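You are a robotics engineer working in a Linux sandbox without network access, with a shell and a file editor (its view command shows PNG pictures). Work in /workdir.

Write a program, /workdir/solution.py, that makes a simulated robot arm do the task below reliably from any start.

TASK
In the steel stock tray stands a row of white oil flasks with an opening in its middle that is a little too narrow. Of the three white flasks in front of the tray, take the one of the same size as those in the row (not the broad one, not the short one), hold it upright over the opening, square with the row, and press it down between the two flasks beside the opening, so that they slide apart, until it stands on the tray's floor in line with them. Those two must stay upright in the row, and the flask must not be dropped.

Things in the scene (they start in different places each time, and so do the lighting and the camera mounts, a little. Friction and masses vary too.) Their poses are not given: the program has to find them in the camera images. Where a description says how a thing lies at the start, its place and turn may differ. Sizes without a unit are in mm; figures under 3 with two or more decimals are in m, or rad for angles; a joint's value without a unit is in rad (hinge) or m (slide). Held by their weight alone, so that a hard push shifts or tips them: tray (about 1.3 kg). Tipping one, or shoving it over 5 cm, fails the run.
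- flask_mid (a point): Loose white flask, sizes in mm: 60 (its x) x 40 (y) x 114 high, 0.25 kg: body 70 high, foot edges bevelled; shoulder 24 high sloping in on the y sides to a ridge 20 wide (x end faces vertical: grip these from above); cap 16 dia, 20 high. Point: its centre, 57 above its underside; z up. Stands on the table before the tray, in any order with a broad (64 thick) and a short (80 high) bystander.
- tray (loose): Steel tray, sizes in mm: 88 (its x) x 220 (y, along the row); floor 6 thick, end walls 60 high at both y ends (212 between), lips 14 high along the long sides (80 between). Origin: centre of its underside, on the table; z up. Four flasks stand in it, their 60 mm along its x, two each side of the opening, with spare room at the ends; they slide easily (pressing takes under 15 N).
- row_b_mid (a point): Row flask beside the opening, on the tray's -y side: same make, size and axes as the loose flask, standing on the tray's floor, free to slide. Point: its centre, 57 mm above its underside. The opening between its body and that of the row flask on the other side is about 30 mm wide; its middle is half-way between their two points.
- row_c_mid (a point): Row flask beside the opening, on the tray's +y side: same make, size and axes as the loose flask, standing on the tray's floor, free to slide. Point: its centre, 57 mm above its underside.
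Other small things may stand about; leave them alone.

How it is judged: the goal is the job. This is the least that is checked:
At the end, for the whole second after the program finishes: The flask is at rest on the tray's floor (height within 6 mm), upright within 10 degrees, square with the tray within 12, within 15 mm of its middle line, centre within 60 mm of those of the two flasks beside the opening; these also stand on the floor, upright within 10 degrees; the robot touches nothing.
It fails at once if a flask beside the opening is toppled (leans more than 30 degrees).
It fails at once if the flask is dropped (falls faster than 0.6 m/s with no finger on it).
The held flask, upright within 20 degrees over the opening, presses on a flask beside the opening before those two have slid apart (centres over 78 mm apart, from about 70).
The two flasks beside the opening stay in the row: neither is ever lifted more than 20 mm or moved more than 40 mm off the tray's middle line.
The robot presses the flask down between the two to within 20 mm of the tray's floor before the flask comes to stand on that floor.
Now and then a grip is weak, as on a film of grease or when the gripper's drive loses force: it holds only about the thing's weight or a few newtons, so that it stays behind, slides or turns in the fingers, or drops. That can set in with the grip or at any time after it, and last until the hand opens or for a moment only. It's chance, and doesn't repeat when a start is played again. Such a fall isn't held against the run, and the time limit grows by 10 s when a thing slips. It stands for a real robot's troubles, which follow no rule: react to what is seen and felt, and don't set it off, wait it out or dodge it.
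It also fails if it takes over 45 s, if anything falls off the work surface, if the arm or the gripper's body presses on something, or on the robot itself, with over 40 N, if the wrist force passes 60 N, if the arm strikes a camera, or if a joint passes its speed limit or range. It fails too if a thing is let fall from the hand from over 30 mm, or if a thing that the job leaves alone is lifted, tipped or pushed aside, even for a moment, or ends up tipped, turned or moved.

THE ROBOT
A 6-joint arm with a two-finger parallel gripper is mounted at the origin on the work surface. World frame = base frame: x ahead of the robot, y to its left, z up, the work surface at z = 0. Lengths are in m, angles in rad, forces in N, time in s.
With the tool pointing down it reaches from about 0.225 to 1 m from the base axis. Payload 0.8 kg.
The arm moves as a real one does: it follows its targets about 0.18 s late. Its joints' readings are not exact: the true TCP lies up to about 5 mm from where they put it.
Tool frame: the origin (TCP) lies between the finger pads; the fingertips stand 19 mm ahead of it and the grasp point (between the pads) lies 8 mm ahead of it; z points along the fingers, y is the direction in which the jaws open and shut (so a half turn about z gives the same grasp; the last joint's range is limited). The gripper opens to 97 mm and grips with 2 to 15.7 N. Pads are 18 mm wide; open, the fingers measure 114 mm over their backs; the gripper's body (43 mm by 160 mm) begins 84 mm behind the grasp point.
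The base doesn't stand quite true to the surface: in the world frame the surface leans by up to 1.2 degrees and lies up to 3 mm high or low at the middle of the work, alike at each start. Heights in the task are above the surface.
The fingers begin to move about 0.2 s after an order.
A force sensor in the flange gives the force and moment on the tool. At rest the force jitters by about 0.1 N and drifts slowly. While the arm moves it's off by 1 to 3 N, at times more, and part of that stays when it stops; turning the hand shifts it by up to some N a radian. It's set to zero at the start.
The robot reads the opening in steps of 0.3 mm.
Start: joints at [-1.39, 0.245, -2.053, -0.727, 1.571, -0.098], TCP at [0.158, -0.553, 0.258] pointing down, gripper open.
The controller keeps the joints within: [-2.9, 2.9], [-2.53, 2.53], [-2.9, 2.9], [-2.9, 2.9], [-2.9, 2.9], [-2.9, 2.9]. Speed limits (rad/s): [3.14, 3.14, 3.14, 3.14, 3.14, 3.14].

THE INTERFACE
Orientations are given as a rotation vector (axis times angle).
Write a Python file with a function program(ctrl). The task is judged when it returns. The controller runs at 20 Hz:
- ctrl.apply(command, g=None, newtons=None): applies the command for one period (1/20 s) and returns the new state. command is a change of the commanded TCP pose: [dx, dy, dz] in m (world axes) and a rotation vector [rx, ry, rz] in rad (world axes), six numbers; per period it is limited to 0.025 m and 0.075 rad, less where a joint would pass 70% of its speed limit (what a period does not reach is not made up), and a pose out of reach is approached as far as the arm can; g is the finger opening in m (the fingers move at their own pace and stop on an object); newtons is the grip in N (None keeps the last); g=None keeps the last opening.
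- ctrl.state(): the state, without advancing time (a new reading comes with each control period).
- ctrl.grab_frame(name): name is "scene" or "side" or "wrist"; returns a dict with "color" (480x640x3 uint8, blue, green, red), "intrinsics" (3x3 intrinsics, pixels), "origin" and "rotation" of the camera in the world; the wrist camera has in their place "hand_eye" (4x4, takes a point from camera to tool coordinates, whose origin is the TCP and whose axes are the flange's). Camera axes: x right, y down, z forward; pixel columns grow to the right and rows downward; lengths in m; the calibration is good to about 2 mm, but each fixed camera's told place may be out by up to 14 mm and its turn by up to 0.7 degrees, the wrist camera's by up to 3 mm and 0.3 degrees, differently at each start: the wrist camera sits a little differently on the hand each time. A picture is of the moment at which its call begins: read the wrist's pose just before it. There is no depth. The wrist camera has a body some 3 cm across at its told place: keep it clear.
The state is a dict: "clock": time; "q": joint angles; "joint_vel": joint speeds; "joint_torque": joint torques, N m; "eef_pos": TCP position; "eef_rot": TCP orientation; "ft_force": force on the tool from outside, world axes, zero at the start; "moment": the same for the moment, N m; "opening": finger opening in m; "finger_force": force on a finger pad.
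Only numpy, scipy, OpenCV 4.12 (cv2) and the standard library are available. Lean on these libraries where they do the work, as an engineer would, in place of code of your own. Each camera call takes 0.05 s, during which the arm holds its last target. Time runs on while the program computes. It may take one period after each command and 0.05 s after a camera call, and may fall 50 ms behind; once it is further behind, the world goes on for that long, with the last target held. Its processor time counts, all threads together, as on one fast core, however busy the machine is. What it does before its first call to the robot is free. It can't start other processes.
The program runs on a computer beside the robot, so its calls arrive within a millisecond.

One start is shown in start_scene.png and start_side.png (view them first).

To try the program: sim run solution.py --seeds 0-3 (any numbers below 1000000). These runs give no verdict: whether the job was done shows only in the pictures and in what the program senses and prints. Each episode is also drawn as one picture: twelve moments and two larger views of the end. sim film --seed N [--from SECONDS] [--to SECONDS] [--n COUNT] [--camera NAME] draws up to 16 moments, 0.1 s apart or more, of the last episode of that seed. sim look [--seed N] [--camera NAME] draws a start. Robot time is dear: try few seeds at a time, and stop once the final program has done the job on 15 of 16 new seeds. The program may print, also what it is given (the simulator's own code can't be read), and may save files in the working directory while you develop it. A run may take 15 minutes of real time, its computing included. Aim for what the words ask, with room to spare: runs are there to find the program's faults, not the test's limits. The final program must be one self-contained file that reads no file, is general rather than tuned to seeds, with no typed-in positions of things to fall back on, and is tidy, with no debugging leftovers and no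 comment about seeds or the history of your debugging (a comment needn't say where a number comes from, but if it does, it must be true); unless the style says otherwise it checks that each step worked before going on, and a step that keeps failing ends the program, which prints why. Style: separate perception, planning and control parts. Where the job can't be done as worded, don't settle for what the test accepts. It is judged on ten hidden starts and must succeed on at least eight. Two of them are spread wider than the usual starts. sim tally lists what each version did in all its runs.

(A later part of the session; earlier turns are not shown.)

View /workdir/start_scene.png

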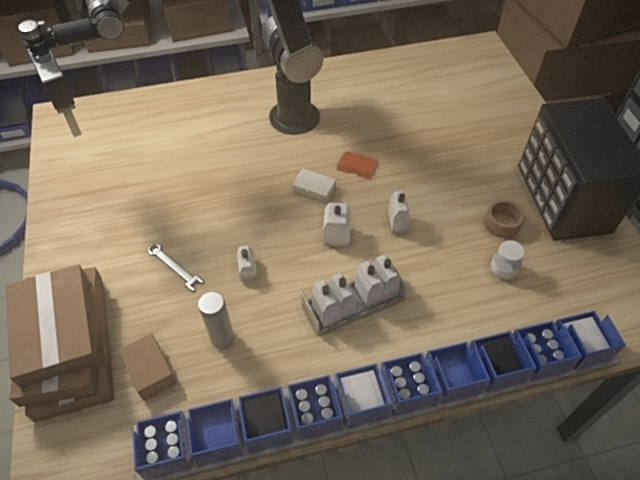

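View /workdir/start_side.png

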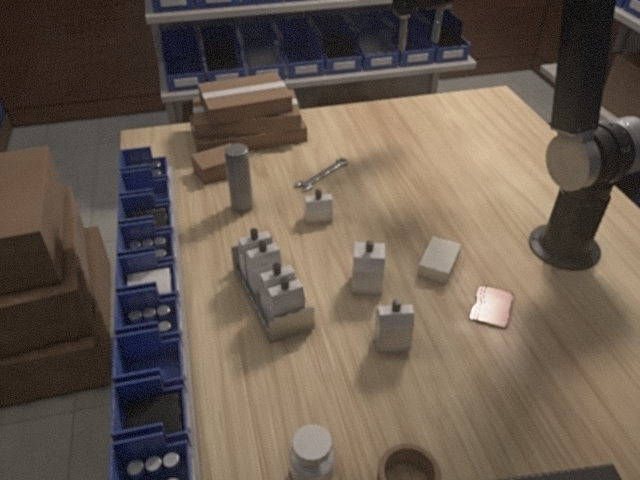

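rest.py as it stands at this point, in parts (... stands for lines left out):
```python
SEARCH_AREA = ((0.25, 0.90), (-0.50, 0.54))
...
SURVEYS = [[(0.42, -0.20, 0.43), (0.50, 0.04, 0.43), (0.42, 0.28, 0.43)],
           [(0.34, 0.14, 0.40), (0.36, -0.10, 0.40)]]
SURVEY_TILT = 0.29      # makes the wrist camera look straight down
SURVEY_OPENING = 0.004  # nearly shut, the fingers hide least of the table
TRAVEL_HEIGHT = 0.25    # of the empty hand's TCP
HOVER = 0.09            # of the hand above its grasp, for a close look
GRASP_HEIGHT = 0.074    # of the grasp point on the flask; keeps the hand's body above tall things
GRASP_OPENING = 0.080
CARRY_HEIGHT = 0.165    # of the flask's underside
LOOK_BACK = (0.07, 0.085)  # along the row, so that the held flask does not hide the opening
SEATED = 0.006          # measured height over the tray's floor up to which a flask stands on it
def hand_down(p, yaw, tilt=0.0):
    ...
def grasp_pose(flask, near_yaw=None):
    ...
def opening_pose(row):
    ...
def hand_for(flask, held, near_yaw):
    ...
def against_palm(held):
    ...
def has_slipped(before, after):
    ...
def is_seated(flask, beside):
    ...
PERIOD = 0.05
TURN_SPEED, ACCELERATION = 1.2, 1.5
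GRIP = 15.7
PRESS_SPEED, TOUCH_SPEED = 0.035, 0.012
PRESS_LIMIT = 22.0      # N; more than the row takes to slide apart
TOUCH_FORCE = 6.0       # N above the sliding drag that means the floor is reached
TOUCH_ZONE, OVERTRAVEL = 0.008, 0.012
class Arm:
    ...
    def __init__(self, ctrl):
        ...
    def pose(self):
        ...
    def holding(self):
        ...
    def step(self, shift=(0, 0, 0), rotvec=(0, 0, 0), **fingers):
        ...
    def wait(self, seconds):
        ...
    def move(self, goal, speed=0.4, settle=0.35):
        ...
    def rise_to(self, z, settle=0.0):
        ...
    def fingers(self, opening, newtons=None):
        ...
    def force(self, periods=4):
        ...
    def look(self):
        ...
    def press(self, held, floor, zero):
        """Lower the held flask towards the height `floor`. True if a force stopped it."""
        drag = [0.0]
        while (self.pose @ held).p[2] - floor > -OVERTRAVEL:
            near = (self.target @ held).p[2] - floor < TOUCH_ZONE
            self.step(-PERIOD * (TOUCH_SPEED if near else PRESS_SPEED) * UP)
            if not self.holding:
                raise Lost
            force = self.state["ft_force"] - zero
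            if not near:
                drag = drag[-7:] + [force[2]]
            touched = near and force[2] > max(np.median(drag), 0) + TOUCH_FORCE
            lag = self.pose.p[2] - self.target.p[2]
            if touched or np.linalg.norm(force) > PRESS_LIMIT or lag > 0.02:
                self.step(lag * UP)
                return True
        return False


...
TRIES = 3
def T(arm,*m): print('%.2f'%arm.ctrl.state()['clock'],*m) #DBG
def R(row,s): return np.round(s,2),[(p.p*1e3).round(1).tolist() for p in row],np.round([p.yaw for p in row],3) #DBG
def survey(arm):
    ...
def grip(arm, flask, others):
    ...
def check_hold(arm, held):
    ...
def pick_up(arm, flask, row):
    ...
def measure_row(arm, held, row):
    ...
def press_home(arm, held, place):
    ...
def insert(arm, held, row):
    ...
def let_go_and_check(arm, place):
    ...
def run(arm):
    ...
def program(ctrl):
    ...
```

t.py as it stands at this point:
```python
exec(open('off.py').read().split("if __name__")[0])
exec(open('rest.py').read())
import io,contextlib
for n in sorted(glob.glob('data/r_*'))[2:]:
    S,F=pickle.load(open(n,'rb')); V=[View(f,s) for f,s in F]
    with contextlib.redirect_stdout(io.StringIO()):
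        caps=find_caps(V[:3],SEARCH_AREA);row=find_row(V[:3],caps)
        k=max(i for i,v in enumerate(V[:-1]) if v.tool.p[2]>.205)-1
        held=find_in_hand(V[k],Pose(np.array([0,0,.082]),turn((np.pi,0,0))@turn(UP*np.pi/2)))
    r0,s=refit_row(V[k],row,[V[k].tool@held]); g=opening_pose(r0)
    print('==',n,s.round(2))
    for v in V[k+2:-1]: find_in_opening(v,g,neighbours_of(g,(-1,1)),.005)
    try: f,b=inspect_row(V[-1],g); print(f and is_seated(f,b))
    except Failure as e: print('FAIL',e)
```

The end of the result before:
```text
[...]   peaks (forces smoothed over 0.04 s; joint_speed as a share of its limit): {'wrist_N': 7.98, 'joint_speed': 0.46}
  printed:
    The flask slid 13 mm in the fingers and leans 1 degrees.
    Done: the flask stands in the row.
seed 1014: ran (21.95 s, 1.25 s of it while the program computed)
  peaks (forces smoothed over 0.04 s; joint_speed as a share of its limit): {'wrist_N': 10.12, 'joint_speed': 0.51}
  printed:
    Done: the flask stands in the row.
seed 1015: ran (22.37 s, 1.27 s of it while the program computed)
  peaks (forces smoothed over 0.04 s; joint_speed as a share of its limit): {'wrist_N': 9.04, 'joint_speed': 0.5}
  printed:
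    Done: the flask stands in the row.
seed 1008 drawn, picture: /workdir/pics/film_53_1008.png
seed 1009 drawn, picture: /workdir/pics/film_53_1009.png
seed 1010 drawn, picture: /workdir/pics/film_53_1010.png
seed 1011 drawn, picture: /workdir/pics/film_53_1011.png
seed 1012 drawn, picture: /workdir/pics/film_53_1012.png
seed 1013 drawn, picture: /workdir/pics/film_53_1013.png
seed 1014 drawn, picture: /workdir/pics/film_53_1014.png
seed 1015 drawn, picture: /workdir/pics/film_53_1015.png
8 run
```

```bash
cd /workdir; python3 -c "
import cv2,numpy as np,glob
I=[cv2.imread(glob.glob(f'pics/film_*_{s}.png')[0]) for s in range(1000,1016)]
t=[cv2.putText(np.hstack([i[675:,170:470],i[705:1065,730:1090].repeat(1,0)[:, :].copy() if False else cv2.resize(i[740:1080,760:1080],(300,450))]),str(1000+k),(5,440),0,.8,(0,0,255),2) for k,i in enumerate(I)]
cv2.imwrite('a.png',np.vstack([np.hstack(t[i:i+4]) for i in range(0,16,4)]))
z=lambda x:cv2.resize(x[55:185,55:265],None,fx=1.5,fy=1.5,interpolation=cv2.INTER_CUBIC)
t=[np.hstack([z(i[:225,:300]),z(i[450:675,900:])]) for i in I]+[np.zeros((195,630,3),np.uint8)]*2
cv2.imwrite('b.png',np.vstack([np.hstack(t[i:i+3]) for i in range(0,18,3)]))
"; sim tally
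```

View /workdir/a.png

View /workdir/b.png

```text
version 1, p0.py: 1 runs, on seeds 0; peak wrist force 0 N, highest fall 0 mm, largest shift of a thing to be left alone 0 mm
version 2, p1.py: 3 runs, on seeds 0-2; peak wrist force 1 N, highest fall 0 mm, largest shift of a thing to be left alone 0 mm
version 3, dev.py: 2 runs, on seeds 0-1; peak wrist force 23 N, highest fall 2 mm, largest shift of a thing to be left alone 7 mm
version 4, dev.py: 6 runs, on seeds 2-7; peak wrist force 10 N, highest fall 0 mm, largest shift of a thing to be left alone 5 mm
version 5, dev.py: 8 runs, on seeds 8-15; peak wrist force 12 N, highest fall 0 mm, largest shift of a thing to be left alone 5 mm
version 6, dev.py: 12 runs, on seeds 16-27; peak wrist force 15 N, highest fall 0 mm, largest shift of a thing to be left alone 22 mm
version 7, inj_behind.py: 1 runs, on seeds 2; peak wrist force 8 N, highest fall 0 mm, largest shift of a thing to be left alone 5 mm
version 8, inj_wedge.py: 1 runs, on seeds 4; peak wrist force 29 N, highest fall 27 mm, largest shift of a thing to be left alone 5 mm
version 9, inj_weak.py: 1 runs, on seeds 5; peak wrist force 5 N, highest fall 0 mm, largest shift of a thing to be left alone 6 mm
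version 10, inj_drop.py: 1 runs, on seeds 7; peak wrist force 6 N, highest fall 16 mm, largest shift of a thing to be left alone 4 mm
version 11, inj_palm.py: 1 runs, on seeds 6; peak wrist force 12 N, highest fall 0 mm, largest shift of a thing to be left alone 7 mm
version 12, solution.py as it stands: 16 runs, on seeds 1000-1015; peak wrist force 12 N, highest fall 0 mm, largest shift of a thing to be left alone 25 mm
```

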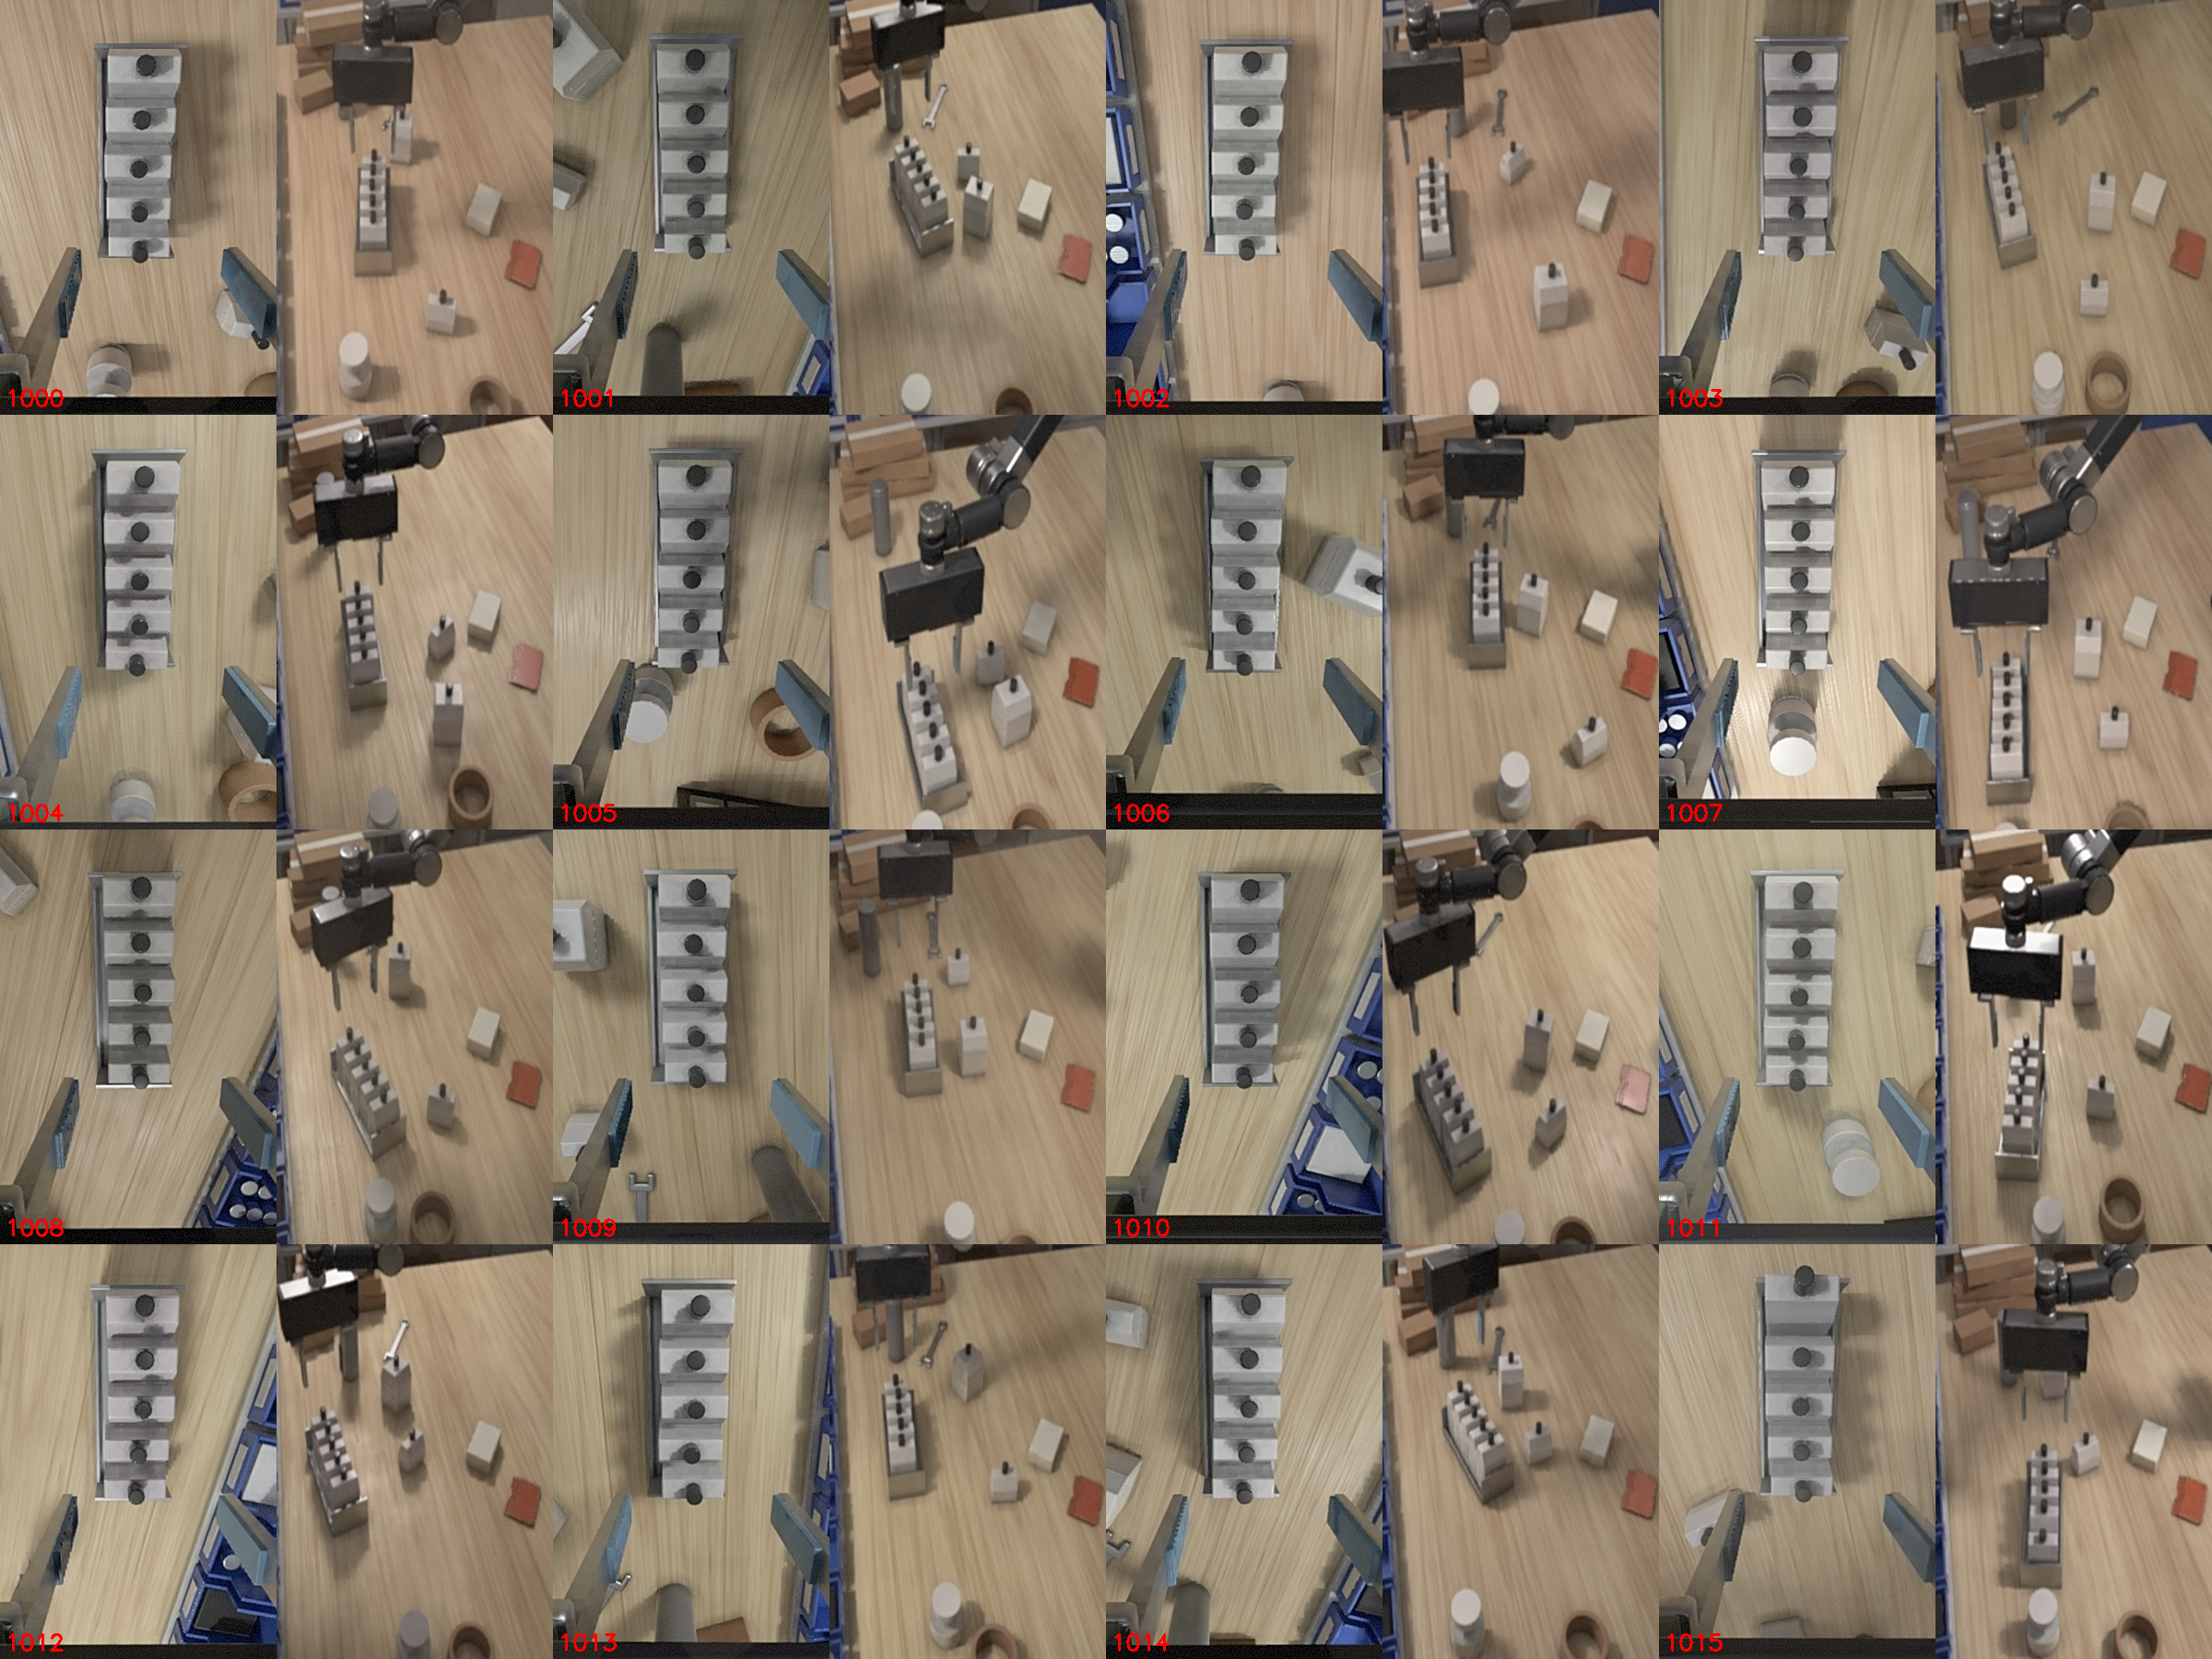

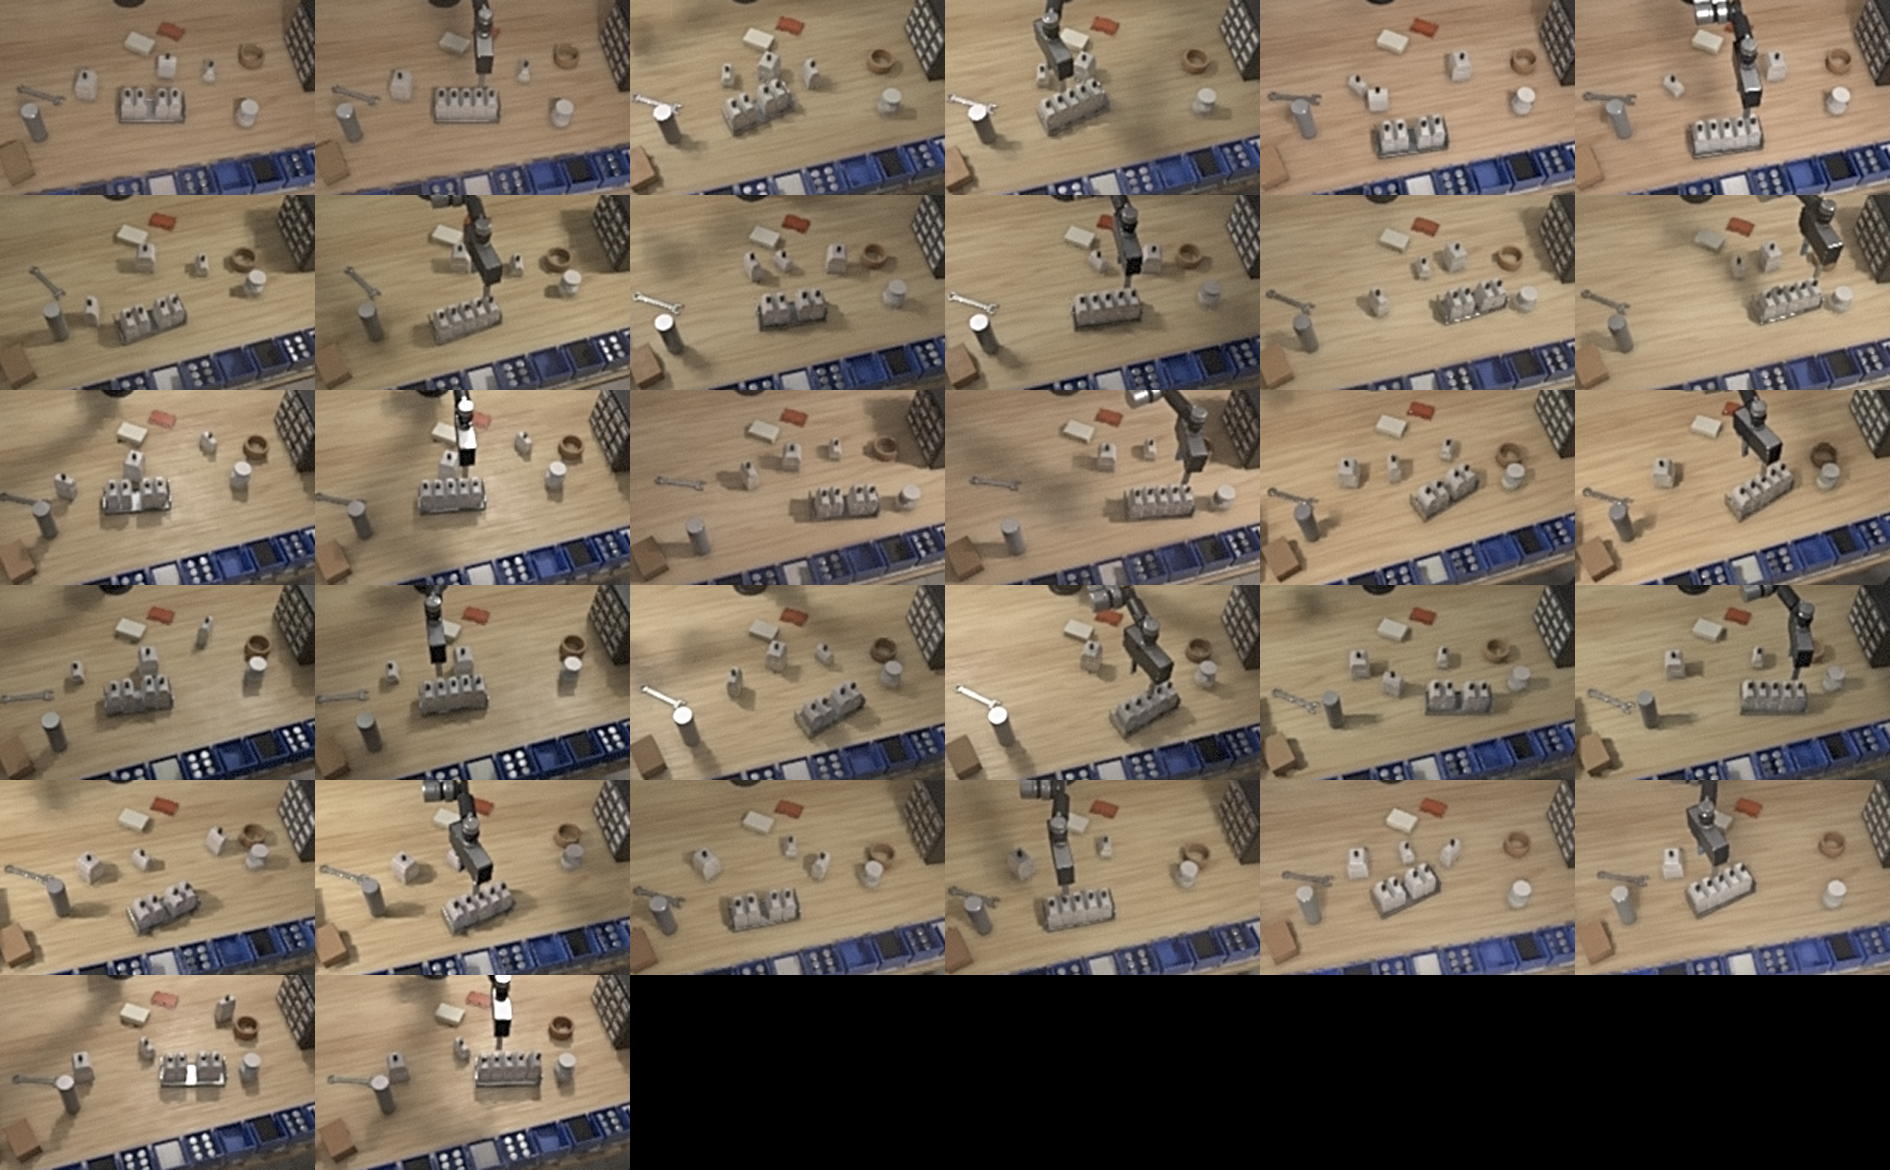

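```bash
cd /workdir; sim film --seed 1015 --from 15 --to 20 --n 16 --camera wrist;  sim film --seed 1015 --from 15 --to 22 --n 6 --camera scene; ls -t pics | head -3
```

View /workdir/pics/film_53_1015.png

```text
picture: /workdir/pics/part_0_1015.png
picture: /workdir/pics/part_1_1015.png
part_1_1015.png
part_0_1015.png
film_53_1015.png
```

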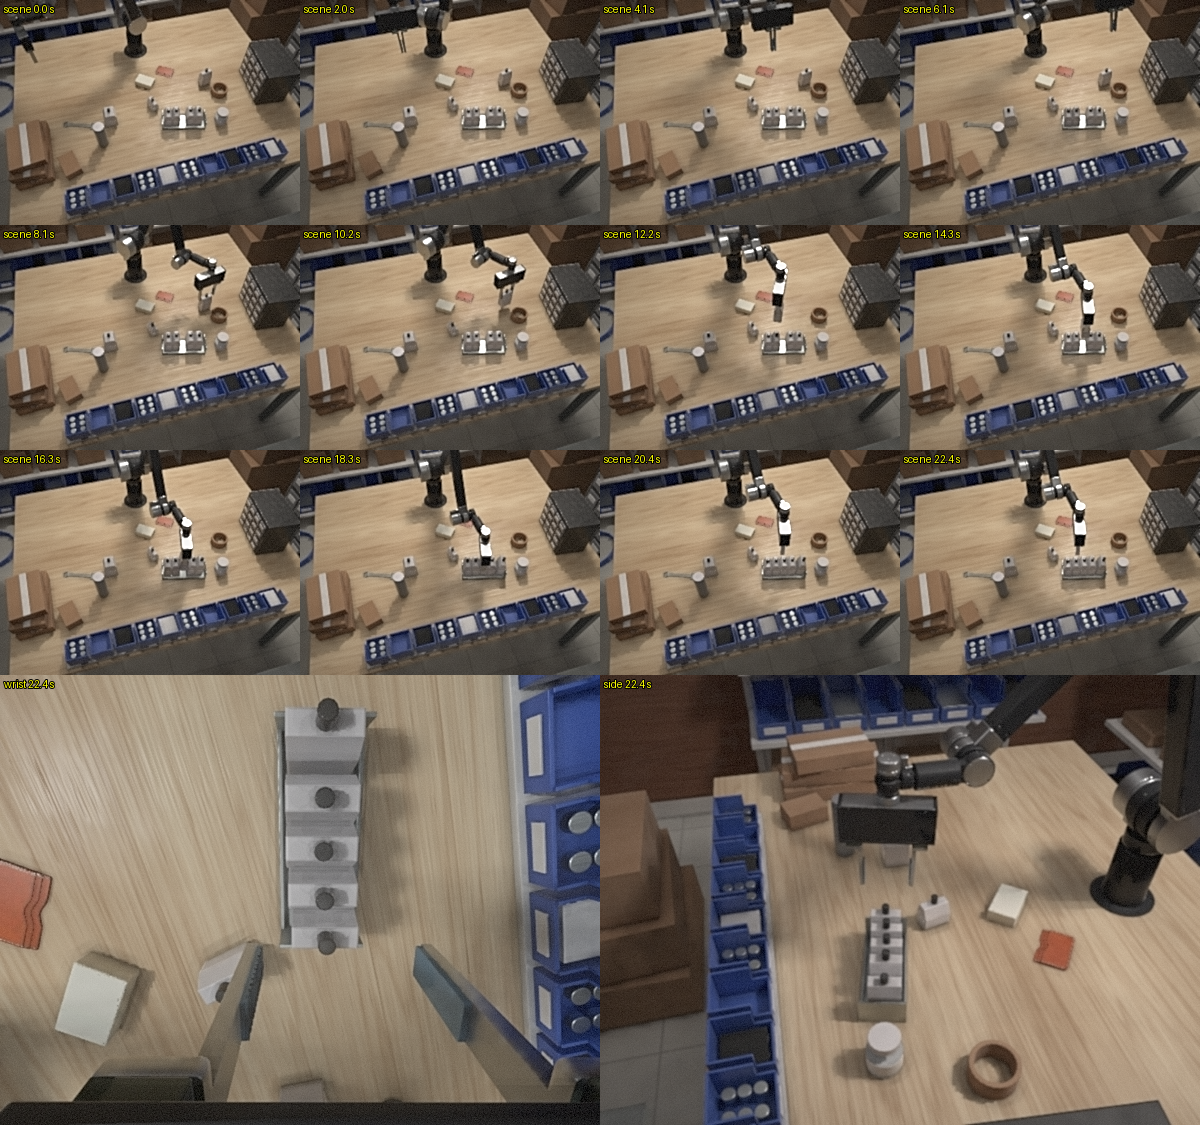

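View /workdir/pics/part_0_1015.png

```bash
cd /workdir; python3 -c "
import pickle,cv2,numpy as np
N=[217886464,217886660,217886146,217888637,217923062,217924838,217925811,217930057,217984981,217970835,217979086,217986513]
im=[pickle.load(open('data/r_%d.pkl'%n,'rb'))[1][-1][0]['color'][:380,200:480] for n in N]
cv2.imwrite('m.png',np.vstack([np.hstack(im[:6]),np.hstack(im[6:])]))"
```

View /workdir/m.png

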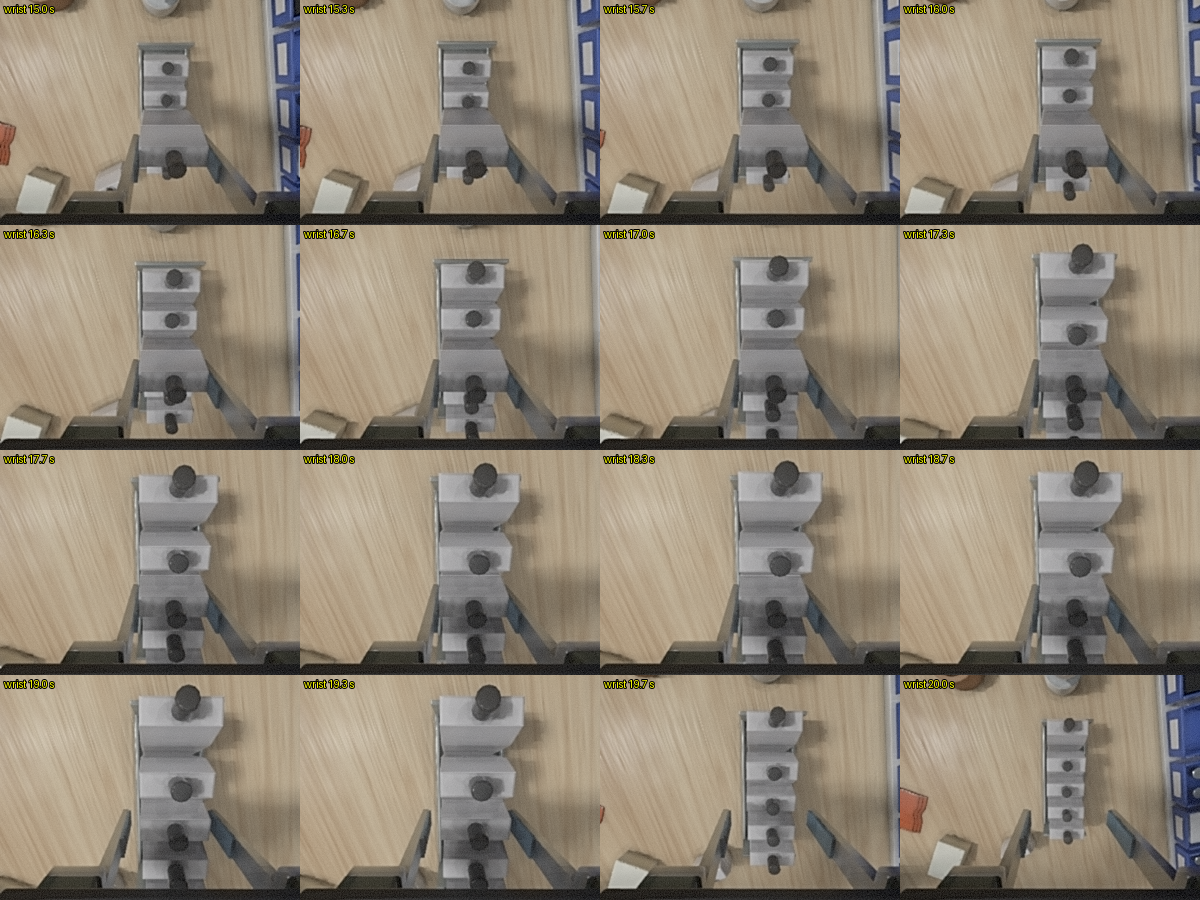

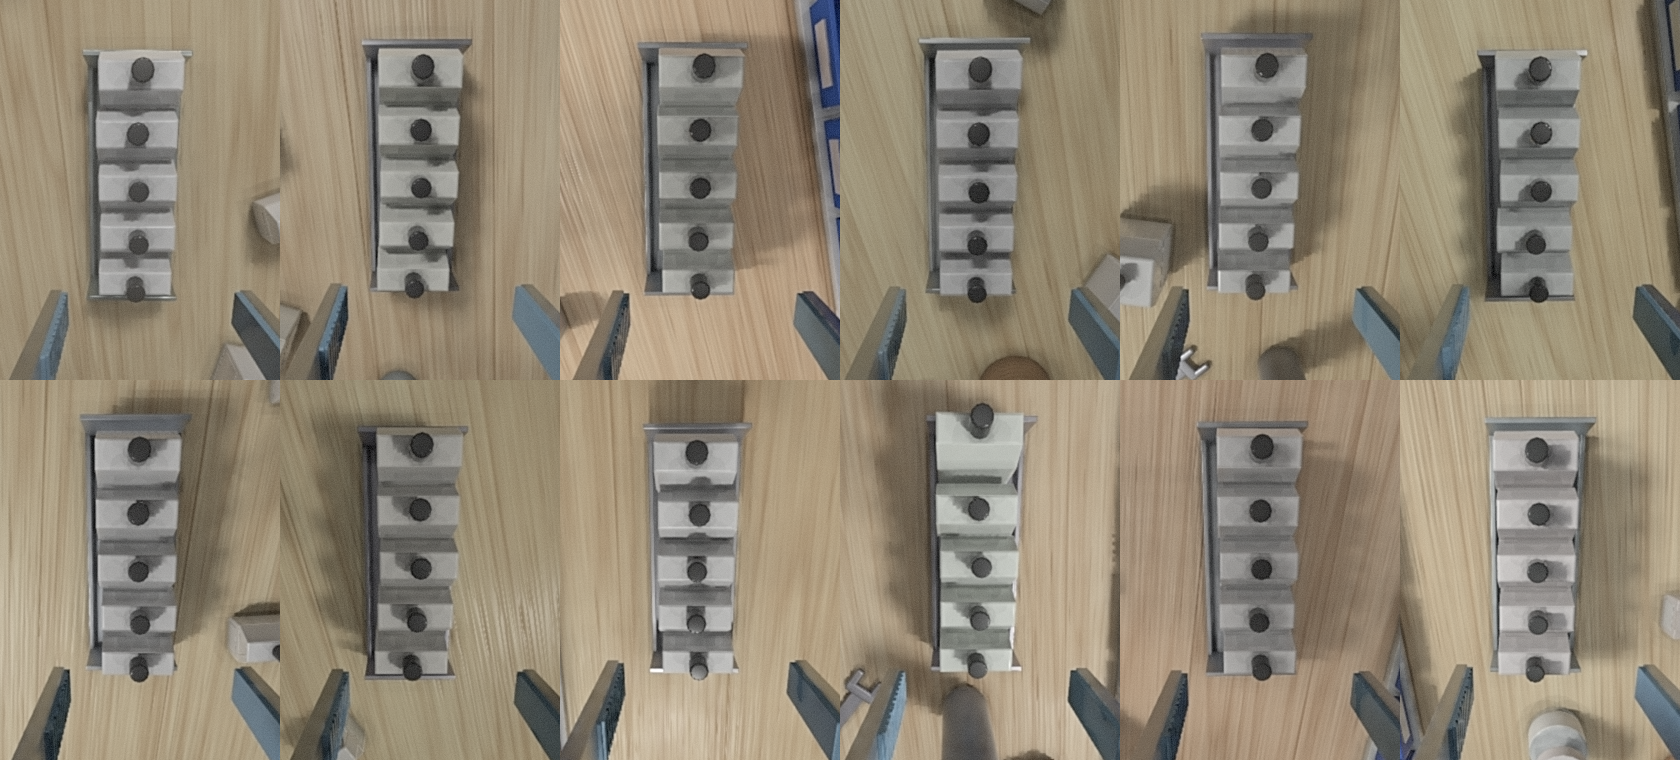

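```bash
cd /workdir; cat > ins.py <<'E'
import sys
s=open('dev.py').read()
s=s.replace("""            if not self.holding:
                raise Lost
            force =""","""            if not self.holding:
                raise Lost
            self.n=getattr(self,'n',0)+1
            if self.n%3==0: self.ctrl.grab_frame('wrist')
            force =""")
open('dev_i.py','w').write(s)
E
cat > trk.py <<'E'
exec(open('off.py').read().split("if __name__")[0])
exec(open('rest.py').read())
import io,contextlib
for n in sys.argv[1:]:
    S,F=pickle.load(open(n,'rb')); V=[View(f,s) for f,s in F]
    with contextlib.redirect_stdout(io.StringIO()):
        caps=find_caps(V[:3],SEARCH_AREA);row=find_row(V[:3],caps)
        k=max(i for i,v in enumerate(V[:-1]) if v.tool.p[2]>.205)-1
        held=find_in_hand(V[k],Pose(np.array([0,0,.082]),turn((np.pi,0,0))@turn(UP*np.pi/2)))
    r0,s=refit_row(V[k],row,[V[k].tool@held]); g=opening_pose(r0)
    sg=np.sign(g.R[:,1]@V[k].tool.R[:,0]); 
    if (r0[0].p-g.p)@g.R[:,1]*sg>0: r0=r0[::-1]
    ax=g.R[:,1]*sg; print(n,'start',[round((p.p-g.p)@ax*1e3,1) for p in r0]); r=list(r0)
    for v,(f,st) in list(zip(V,F))[k+2:]:
        h=v.tool@held; out=[]
        for i in (1,2,3):
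            G=[r[i]@Pose(np.array([0,d,0]),turn((a,0,0))) for a in (-.05,0,.05) for d in (-.002,0,.002)]
            o=[h]+r[:i]+r[i+1:]
            r[i],s=max((fit_flask([v],q,(.001,.003,.001,.05,.005,.01),(4,2.5,1.5),others=o) for q in G),key=lambda x:x[1])
            out.append('cap %5.1f tilt %5.1f (%.2f)'%((r[i].apply(UP*.114)-r0[i].apply(UP*.114))@ax*1e3,np.degrees(r[i].R[:,2]@ax),s))
        if 'z' not in dir() or v is V[k+2]: z=st['ft_force']
        print('h %5.1f y %4.1f Fy %4.1f Fz %4.1f'%((h.p[2]-g.p[2])*1e3,(h.p-g.p)@ax*1e3,(st['ft_force']-z)@ax,(st['ft_force']-z)[2]),' | '.join(out))
E
python3 ins.py; for s in 25 1015 1004; do sim run dev_i.py --seeds $s | grep -e data/ -e Done -e Stop; done; python3 trk.py $(ls -tr data/r_* | tail -3)
```

```text
    Done: the flask stands in the row.
    data/r_218840177.pkl
    Done: the flask stands in the row.
    data/r_218901560.pkl
    Done: the flask stands in the row.
    data/r_218967133.pkl
data/r_218840177.pkl start [np.float64(-75.6), np.float64(-34.7), np.float64(34.7), np.float64(76.2)]
h  99.3 y -0.2 Fy  0.0 Fz  0.0 cap  -3.7 tilt  -2.7 (0.00) | cap  -0.2 tilt  -0.2 (0.77) | cap  -0.3 tilt  -0.1 (0.81)
h  93.8 y -0.1 Fy  0.3 Fz  0.1 cap  -7.4 tilt  -5.6 (0.00) | cap  -0.2 tilt  -0.3 (0.70) | cap  -0.3 tilt  -0.1 (0.83)
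h  88.4 y -0.1 Fy -0.5 Fz  0.2 cap -11.1 tilt  -8.4 (0.00) | cap  -0.3 tilt  -0.6 (0.70) | cap  -0.4 tilt  -0.3 (0.76)
h  83.3 y -0.1 Fy -0.6 Fz -0.2 cap -16.2 tilt -10.2 (0.05) | cap  -0.4 tilt  -0.7 (0.74) | cap  -0.6 tilt  -0.5 (0.77)
h  78.0 y -0.2 Fy -0.5 Fz -0.3 cap -12.7 tilt  -7.4 (0.05) | cap  -0.3 tilt  -0.0 (0.75) | cap  -0.6 tilt  -0.5 (0.79)
h  73.2 y -0.5 Fy -0.3 Fz  0.7 cap -15.7 tilt  -9.1 (0.07) | cap   1.6 tilt   1.3 (0.73) | cap  -0.5 tilt  -0.1 (0.77)
h  68.7 y -0.7 Fy -0.8 Fz  3.6 cap -19.9 tilt -11.3 (0.12) | cap   5.0 tilt   2.7 (0.76) | cap   2.4 tilt   1.0 (0.72)
h  62.8 y -0.3 Fy  0.1 Fz  3.7 cap -14.9 tilt -10.9 (0.22) | cap   9.8 tilt   4.1 (0.75) | cap   7.9 tilt   4.2 (0.65)
h  56.3 y -0.0 Fy  0.5 Fz  2.2 cap -16.7 tilt -10.7 (0.21) | cap  11.8 tilt   5.9 (0.75) | cap   9.8 tilt   5.1 (0.70)
h  51.6 y -0.1 Fy  0.2 Fz  1.1 cap -12.8 tilt  -7.3 (0.26) | cap  12.7 tilt   6.5 (0.77) | cap  10.8 tilt   5.1 (0.70)
h  46.6 y -0.2 Fy  0.8 Fz  1.2 cap  -5.9 tilt  -2.2 (0.54) | cap  14.1 tilt   7.7 (0.74) | cap  12.2 tilt   6.2 (0.69)
h  41.4 y -0.2 Fy  0.4 Fz  1.8 cap  -6.6 tilt  -2.1 (0.41) | cap  15.6 tilt   8.2 (0.73) | cap  13.7 tilt   7.0 (0.68)
h  36.2 y -0.1 Fy  0.5 Fz  2.3 cap  -8.0 tilt  -4.3 (0.46) | cap  18.2 tilt   9.9 (0.71) | cap  16.4 tilt   8.4 (0.65)
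h  31.0 y -0.1 Fy -0.2 Fz  2.3 cap  -9.2 tilt  -5.9 (0.56) | cap  18.4 tilt   9.3 (0.67) | cap  17.3 tilt   8.8 (0.67)
h  25.9 y -0.2 Fy -0.0 Fz  3.7 cap  -8.2 tilt  -4.6 (0.48) | cap  19.1 tilt   9.4 (0.68) | cap  18.0 tilt   8.9 (0.66)
h  20.4 y -0.2 Fy -0.7 Fz  3.6 cap  -5.8 tilt  -4.4 (0.49) | cap  18.9 tilt   8.7 (0.73) | cap  18.8 tilt   8.8 (0.70)
h  14.5 y -0.0 Fy -0.3 Fz  1.8 cap  -6.5 tilt  -5.7 (0.40) | cap  11.8 tilt   3.5 (0.41) | cap  23.0 tilt  10.0 (0.75)
h   9.7 y -0.1 Fy -0.2 Fz  2.2 cap  -7.2 tilt  -4.7 (0.45) | cap   6.7 tilt   0.2 (0.73) | cap  22.9 tilt  10.0 (0.78)
h   6.9 y -0.1 Fy -0.1 Fz  1.9 cap  -7.2 tilt  -3.4 (0.31) | cap   6.2 tilt  -0.1 (0.74) | cap  22.9 tilt  10.0 (0.77)
h   5.2 y -0.1 Fy  0.2 Fz  2.0 cap  -7.0 tilt  -3.0 (0.31) | cap   6.2 tilt  -0.0 (0.71) | cap  22.8 tilt  10.0 (0.76)
h   3.4 y -0.1 Fy -0.2 Fz  2.8 cap  -7.1 tilt  -2.8 (0.26) | cap   6.1 tilt  -0.0 (0.73) | cap  22.9 tilt  10.1 (0.77)
h   1.6 y -0.1 Fy -0.3 Fz  3.1 cap   2.7 tilt   1.0 (0.18) | cap   6.2 tilt   0.1 (0.76) | cap  22.8 tilt   9.9 (0.77)
h  -0.2 y -0.1 Fy -0.2 Fz  2.2 cap   4.7 tilt   3.3 (0.19) | cap   6.1 tilt   0.0 (0.76) | cap  22.8 tilt  10.0 (0.74)
h  -1.9 y -0.1 Fy  1.0 Fz  6.6 cap   5.9 tilt   3.8 (0.20) | cap   6.1 tilt  -0.1 (0.72) | cap  22.7 tilt   9.9 (0.79)
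h  -2.3 y -0.2 Fy  2.3 Fz 10.2 cap   6.2 tilt   3.3 (0.17) | cap   6.0 tilt  -0.1 (0.74) | cap  22.7 tilt   9.9 (0.77)
h 141.7 y -42.3 Fy  0.1 Fz  2.1 cap  -4.1 tilt  -1.1 (0.55) | cap   7.1 tilt  -0.5 (0.82) | cap  24.0 tilt   9.8 (0.81)
data/r_218901560.pkl start [np.float64(-77.3), np.float64(-34.7), np.float64(34.7), np.float64(74.9)]
h  99.3 y -0.2 Fy  0.0 Fz  0.0 cap  -3.7 tilt  -2.5 (0.00) | cap   0.4 tilt   0.1 (0.72) | cap   0.5 tilt   0.8 (0.70)
h  93.9 y -0.4 Fy  0.3 Fz -0.8 cap  -7.4 tilt  -5.4 (0.00) | cap   0.4 tilt   0.4 (0.73) | cap   0.4 tilt   0.8 (0.70)
h  88.5 y -0.4 Fy  0.3 Fz -1.0 cap -11.1 tilt  -8.2 (0.00) | cap   0.3 tilt   0.5 (0.73) | cap   0.5 tilt   0.8 (0.69)
h  83.3 y -0.4 Fy  0.1 Fz -0.8 cap -16.1 tilt -11.6 (0.09) | cap   0.4 tilt   0.5 (0.73) | cap   0.5 tilt   0.7 (0.71)
h  78.0 y -0.4 Fy -0.2 Fz -0.6 cap -23.9 tilt -14.5 (0.09) | cap  -0.1 tilt  -0.8 (0.74) | cap   0.7 tilt   0.9 (0.71)
h  72.9 y -0.7 Fy -0.4 Fz  0.6 cap -24.3 tilt -13.7 (0.16) | cap   1.1 tilt  -0.1 (0.78) | cap   0.3 tilt   0.5 (0.72)
h  68.4 y -0.6 Fy -1.2 Fz  2.8 cap -29.5 tilt -17.2 (0.17) | cap   4.6 tilt   2.2 (0.80) | cap   4.4 tilt   2.4 (0.72)
h  63.3 y  0.2 Fy  1.0 Fz  2.8 cap -36.1 tilt -19.6 (0.22) | cap   9.8 tilt   5.4 (0.71) | cap   9.6 tilt   5.1 (0.71)
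h  56.4 y -0.6 Fy  0.9 Fz  1.1 cap -31.0 tilt -18.3 (0.29) | cap  10.5 tilt   5.8 (0.70) | cap  10.3 tilt   5.4 (0.71)
h  51.4 y -0.4 Fy  1.9 Fz  0.6 cap -33.3 tilt -19.9 (0.23) | cap  11.8 tilt   6.5 (0.70) | cap  11.6 tilt   6.0 (0.70)
h  46.6 y -0.3 Fy  0.2 Fz  0.4 cap -34.2 tilt -21.6 (0.32) | cap  13.4 tilt   7.4 (0.73) | cap  13.2 tilt   6.8 (0.73)
h  41.4 y -0.2 Fy  0.4 Fz  1.9 cap -34.3 tilt -22.3 (0.31) | cap  15.0 tilt   7.9 (0.73) | cap  14.9 tilt   7.6 (0.72)
h  36.2 y -0.4 Fy  0.1 Fz  1.5 cap -34.4 tilt -23.2 (0.37) | cap  16.2 tilt   8.3 (0.71) | cap  16.4 tilt   8.3 (0.76)
h  31.2 y -0.3 Fy  0.7 Fz  3.1 cap -35.0 tilt -23.4 (0.21) | cap  17.1 tilt   8.7 (0.74) | cap  17.1 tilt   8.4 (0.72)
h  25.8 y -0.4 Fy  0.4 Fz  3.0 cap -38.1 tilt -26.0 (0.05) | cap  17.8 tilt   8.8 (0.65) | cap  17.8 tilt   8.5 (0.70)
h  20.2 y -0.6 Fy  0.3 Fz  2.4 cap -43.1 tilt -27.8 (0.08) | cap  18.0 tilt   8.5 (0.69) | cap  18.3 tilt   8.3 (0.72)
h  14.7 y -0.6 Fy  0.4 Fz  0.4 cap -51.4 tilt -31.0 (0.11) | cap   7.2 tilt   1.5 (0.71) | cap  20.8 tilt   8.5 (0.77)
h   9.7 y -0.6 Fy  1.1 Fz  2.0 cap -52.9 tilt -30.9 (0.11) | cap   6.6 tilt   0.6 (0.77) | cap  20.4 tilt   8.1 (0.76)
h   6.9 y -0.5 Fy  0.7 Fz  2.1 cap -53.9 tilt -32.2 (0.20) | cap   6.3 tilt   0.1 (0.77) | cap  20.4 tilt   8.1 (0.78)
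h   5.2 y -0.5 Fy  0.7 Fz  1.8 cap -54.6 tilt -32.6 (0.16) | cap   6.4 tilt   0.3 (0.75) | cap  20.5 tilt   8.1 (0.76)
h   3.4 y -0.5 Fy  0.4 Fz  1.3 cap -54.1 tilt -33.1 (0.17) | cap   6.4 tilt   0.3 (0.77) | cap  20.5 tilt   8.1 (0.78)
h   1.5 y -0.5 Fy  0.5 Fz  2.4 cap -54.2 tilt -33.2 (0.15) | cap   6.5 tilt   0.4 (0.75) | cap  20.5 tilt   8.1 (0.78)
h  -0.2 y -0.5 Fy  1.1 Fz  1.7 cap -49.5 tilt -30.9 (0.01) | cap   6.5 tilt   0.3 (0.75) | cap  20.5 tilt   8.0 (0.76)
h  -2.1 y -0.5 Fy  0.0 Fz  2.2 cap -40.3 tilt -27.3 (0.07) | cap   6.6 tilt   0.5 (0.79) | cap  20.5 tilt   8.1 (0.78)
h  -2.6 y  0.0 Fy  0.7 Fz  9.5 cap -32.8 tilt -23.8 (0.09) | cap   6.6 tilt   0.4 (0.80) | cap  20.6 tilt   8.1 (0.76)
h 140.5 y -42.1 Fy  0.3 Fz  1.8 cap -36.4 tilt -27.6 (0.41) | cap   7.1 tilt   0.3 (0.79) | cap  20.6 tilt   8.1 (0.80)
data/r_218967133.pkl start [np.float64(-76.3), np.float64(-35.5), np.float64(35.5), np.float64(76.8)]
h  98.5 y  2.2 Fy  0.0 Fz  0.0 cap   3.7 tilt   3.2 (0.00) | cap   0.3 tilt   0.1 (0.76) | cap   0.5 tilt  -0.2 (0.75)
h  93.0 y  2.2 Fy -0.6 Fz -0.3 cap   7.4 tilt   6.0 (0.00) | cap   0.4 tilt   0.4 (0.73) | cap   0.8 tilt   0.3 (0.75)
h  87.7 y  2.2 Fy -0.4 Fz -0.4 cap  11.0 tilt   8.9 (0.00) | cap   0.4 tilt  -0.0 (0.75) | cap   0.4 tilt  -0.4 (0.76)
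h  82.5 y  2.2 Fy -0.2 Fz -0.7 cap  14.7 tilt  11.7 (0.00) | cap   0.4 tilt   0.1 (0.79) | cap   0.7 tilt   0.0 (0.76)
h  77.2 y  2.2 Fy -0.5 Fz  0.0 cap  18.3 tilt  14.5 (0.00) | cap   0.3 tilt   0.0 (0.75) | cap   0.3 tilt  -0.5 (0.73)
h  72.3 y  2.1 Fy -1.3 Fz  1.3 cap  21.8 tilt  17.2 (0.00) | cap   1.5 tilt   0.3 (0.74) | cap   1.4 tilt   0.6 (0.74)
h  67.6 y  2.4 Fy -0.2 Fz  2.2 cap  25.3 tilt  19.9 (0.00) | cap   6.1 tilt   2.8 (0.76) | cap   4.5 tilt   1.5 (0.73)
h  61.7 y  2.5 Fy -1.4 Fz  1.0 cap  28.7 tilt  22.6 (0.00) | cap   9.3 tilt   4.2 (0.70) | cap   8.1 tilt   3.6 (0.69)
h  55.8 y  2.5 Fy -0.2 Fz  1.2 cap  32.0 tilt  25.2 (0.00) | cap   9.8 tilt   4.4 (0.71) | cap   8.7 tilt   3.7 (0.69)
h  50.9 y  2.5 Fy -0.5 Fz  1.2 cap  35.3 tilt  27.7 (0.00) | cap  10.7 tilt   4.8 (0.64) | cap   9.9 tilt   4.6 (0.68)
h  45.8 y  2.4 Fy -0.8 Fz  0.7 cap  38.5 tilt  30.2 (0.00) | cap  11.4 tilt   5.3 (0.71) | cap  10.1 tilt   4.4 (0.67)
h  40.6 y  2.5 Fy -0.4 Fz  1.2 cap  41.5 tilt  32.6 (0.00) | cap  10.9 tilt   4.0 (0.63) | cap  10.4 tilt   4.5 (0.71)
h  35.4 y  2.2 Fy -1.0 Fz  1.4 cap  44.5 tilt  34.9 (0.00) | cap  11.0 tilt   3.9 (0.69) | cap  10.5 tilt   4.5 (0.69)
h  30.0 y  2.2 Fy -0.8 Fz  0.7 cap  50.6 tilt  37.2 (0.03) | cap  10.4 tilt   3.7 (0.63) | cap   9.2 tilt   3.5 (0.69)
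h  24.5 y  2.2 Fy  0.1 Fz  1.1 cap  52.8 tilt  37.5 (0.11) | cap   5.9 tilt   0.2 (0.65) | cap   5.2 tilt   0.6 (0.62)
h  19.5 y  2.3 Fy  0.0 Fz  0.4 cap  52.5 tilt  38.0 (0.10) | cap   6.1 tilt   0.4 (0.71) | cap   5.4 tilt   0.7 (0.64)
h  14.3 y  2.3 Fy -0.6 Fz  0.9 cap  54.4 tilt  38.1 (0.14) | cap   5.8 tilt   0.1 (0.69) | cap   5.4 tilt   0.6 (0.69)
h   9.0 y  2.3 Fy  1.0 Fz -0.0 cap  54.1 tilt  37.9 (0.22) | cap   5.8 tilt  -0.1 (0.69) | cap   4.5 tilt  -0.5 (0.64)
h   6.1 y  2.3 Fy  0.3 Fz  0.4 cap  53.7 tilt  37.4 (0.26) | cap   5.9 tilt  -0.0 (0.68) | cap   4.9 tilt   0.0 (0.64)
h   4.3 y  2.1 Fy  1.6 Fz  0.2 cap  53.7 tilt  36.6 (0.23) | cap   5.7 tilt  -0.7 (0.68) | cap   4.8 tilt  -0.0 (0.70)
h   2.5 y  2.1 Fy  1.2 Fz  0.2 cap  48.5 tilt  32.8 (0.34) | cap   5.7 tilt  -0.7 (0.68) | cap   5.3 tilt   0.5 (0.70)
h   0.7 y  2.1 Fy  2.1 Fz  0.3 cap  40.5 tilt  30.2 (0.23) | cap   5.8 tilt  -0.3 (0.69) | cap   5.5 tilt   0.7 (0.66)
h  -0.3 y  2.1 Fy  1.9 Fz  8.7 cap  38.0 tilt  29.9 (0.38) | cap   5.8 tilt  -0.3 (0.69) | cap   4.6 tilt  -0.4 (0.66)
h 144.0 y -38.9 Fy  0.3 Fz  1.7 cap  35.5 tilt  31.0 (0.54) | cap   4.7 tilt  -2.9 (0.74) | cap   4.1 tilt  -0.0 (0.79)
```

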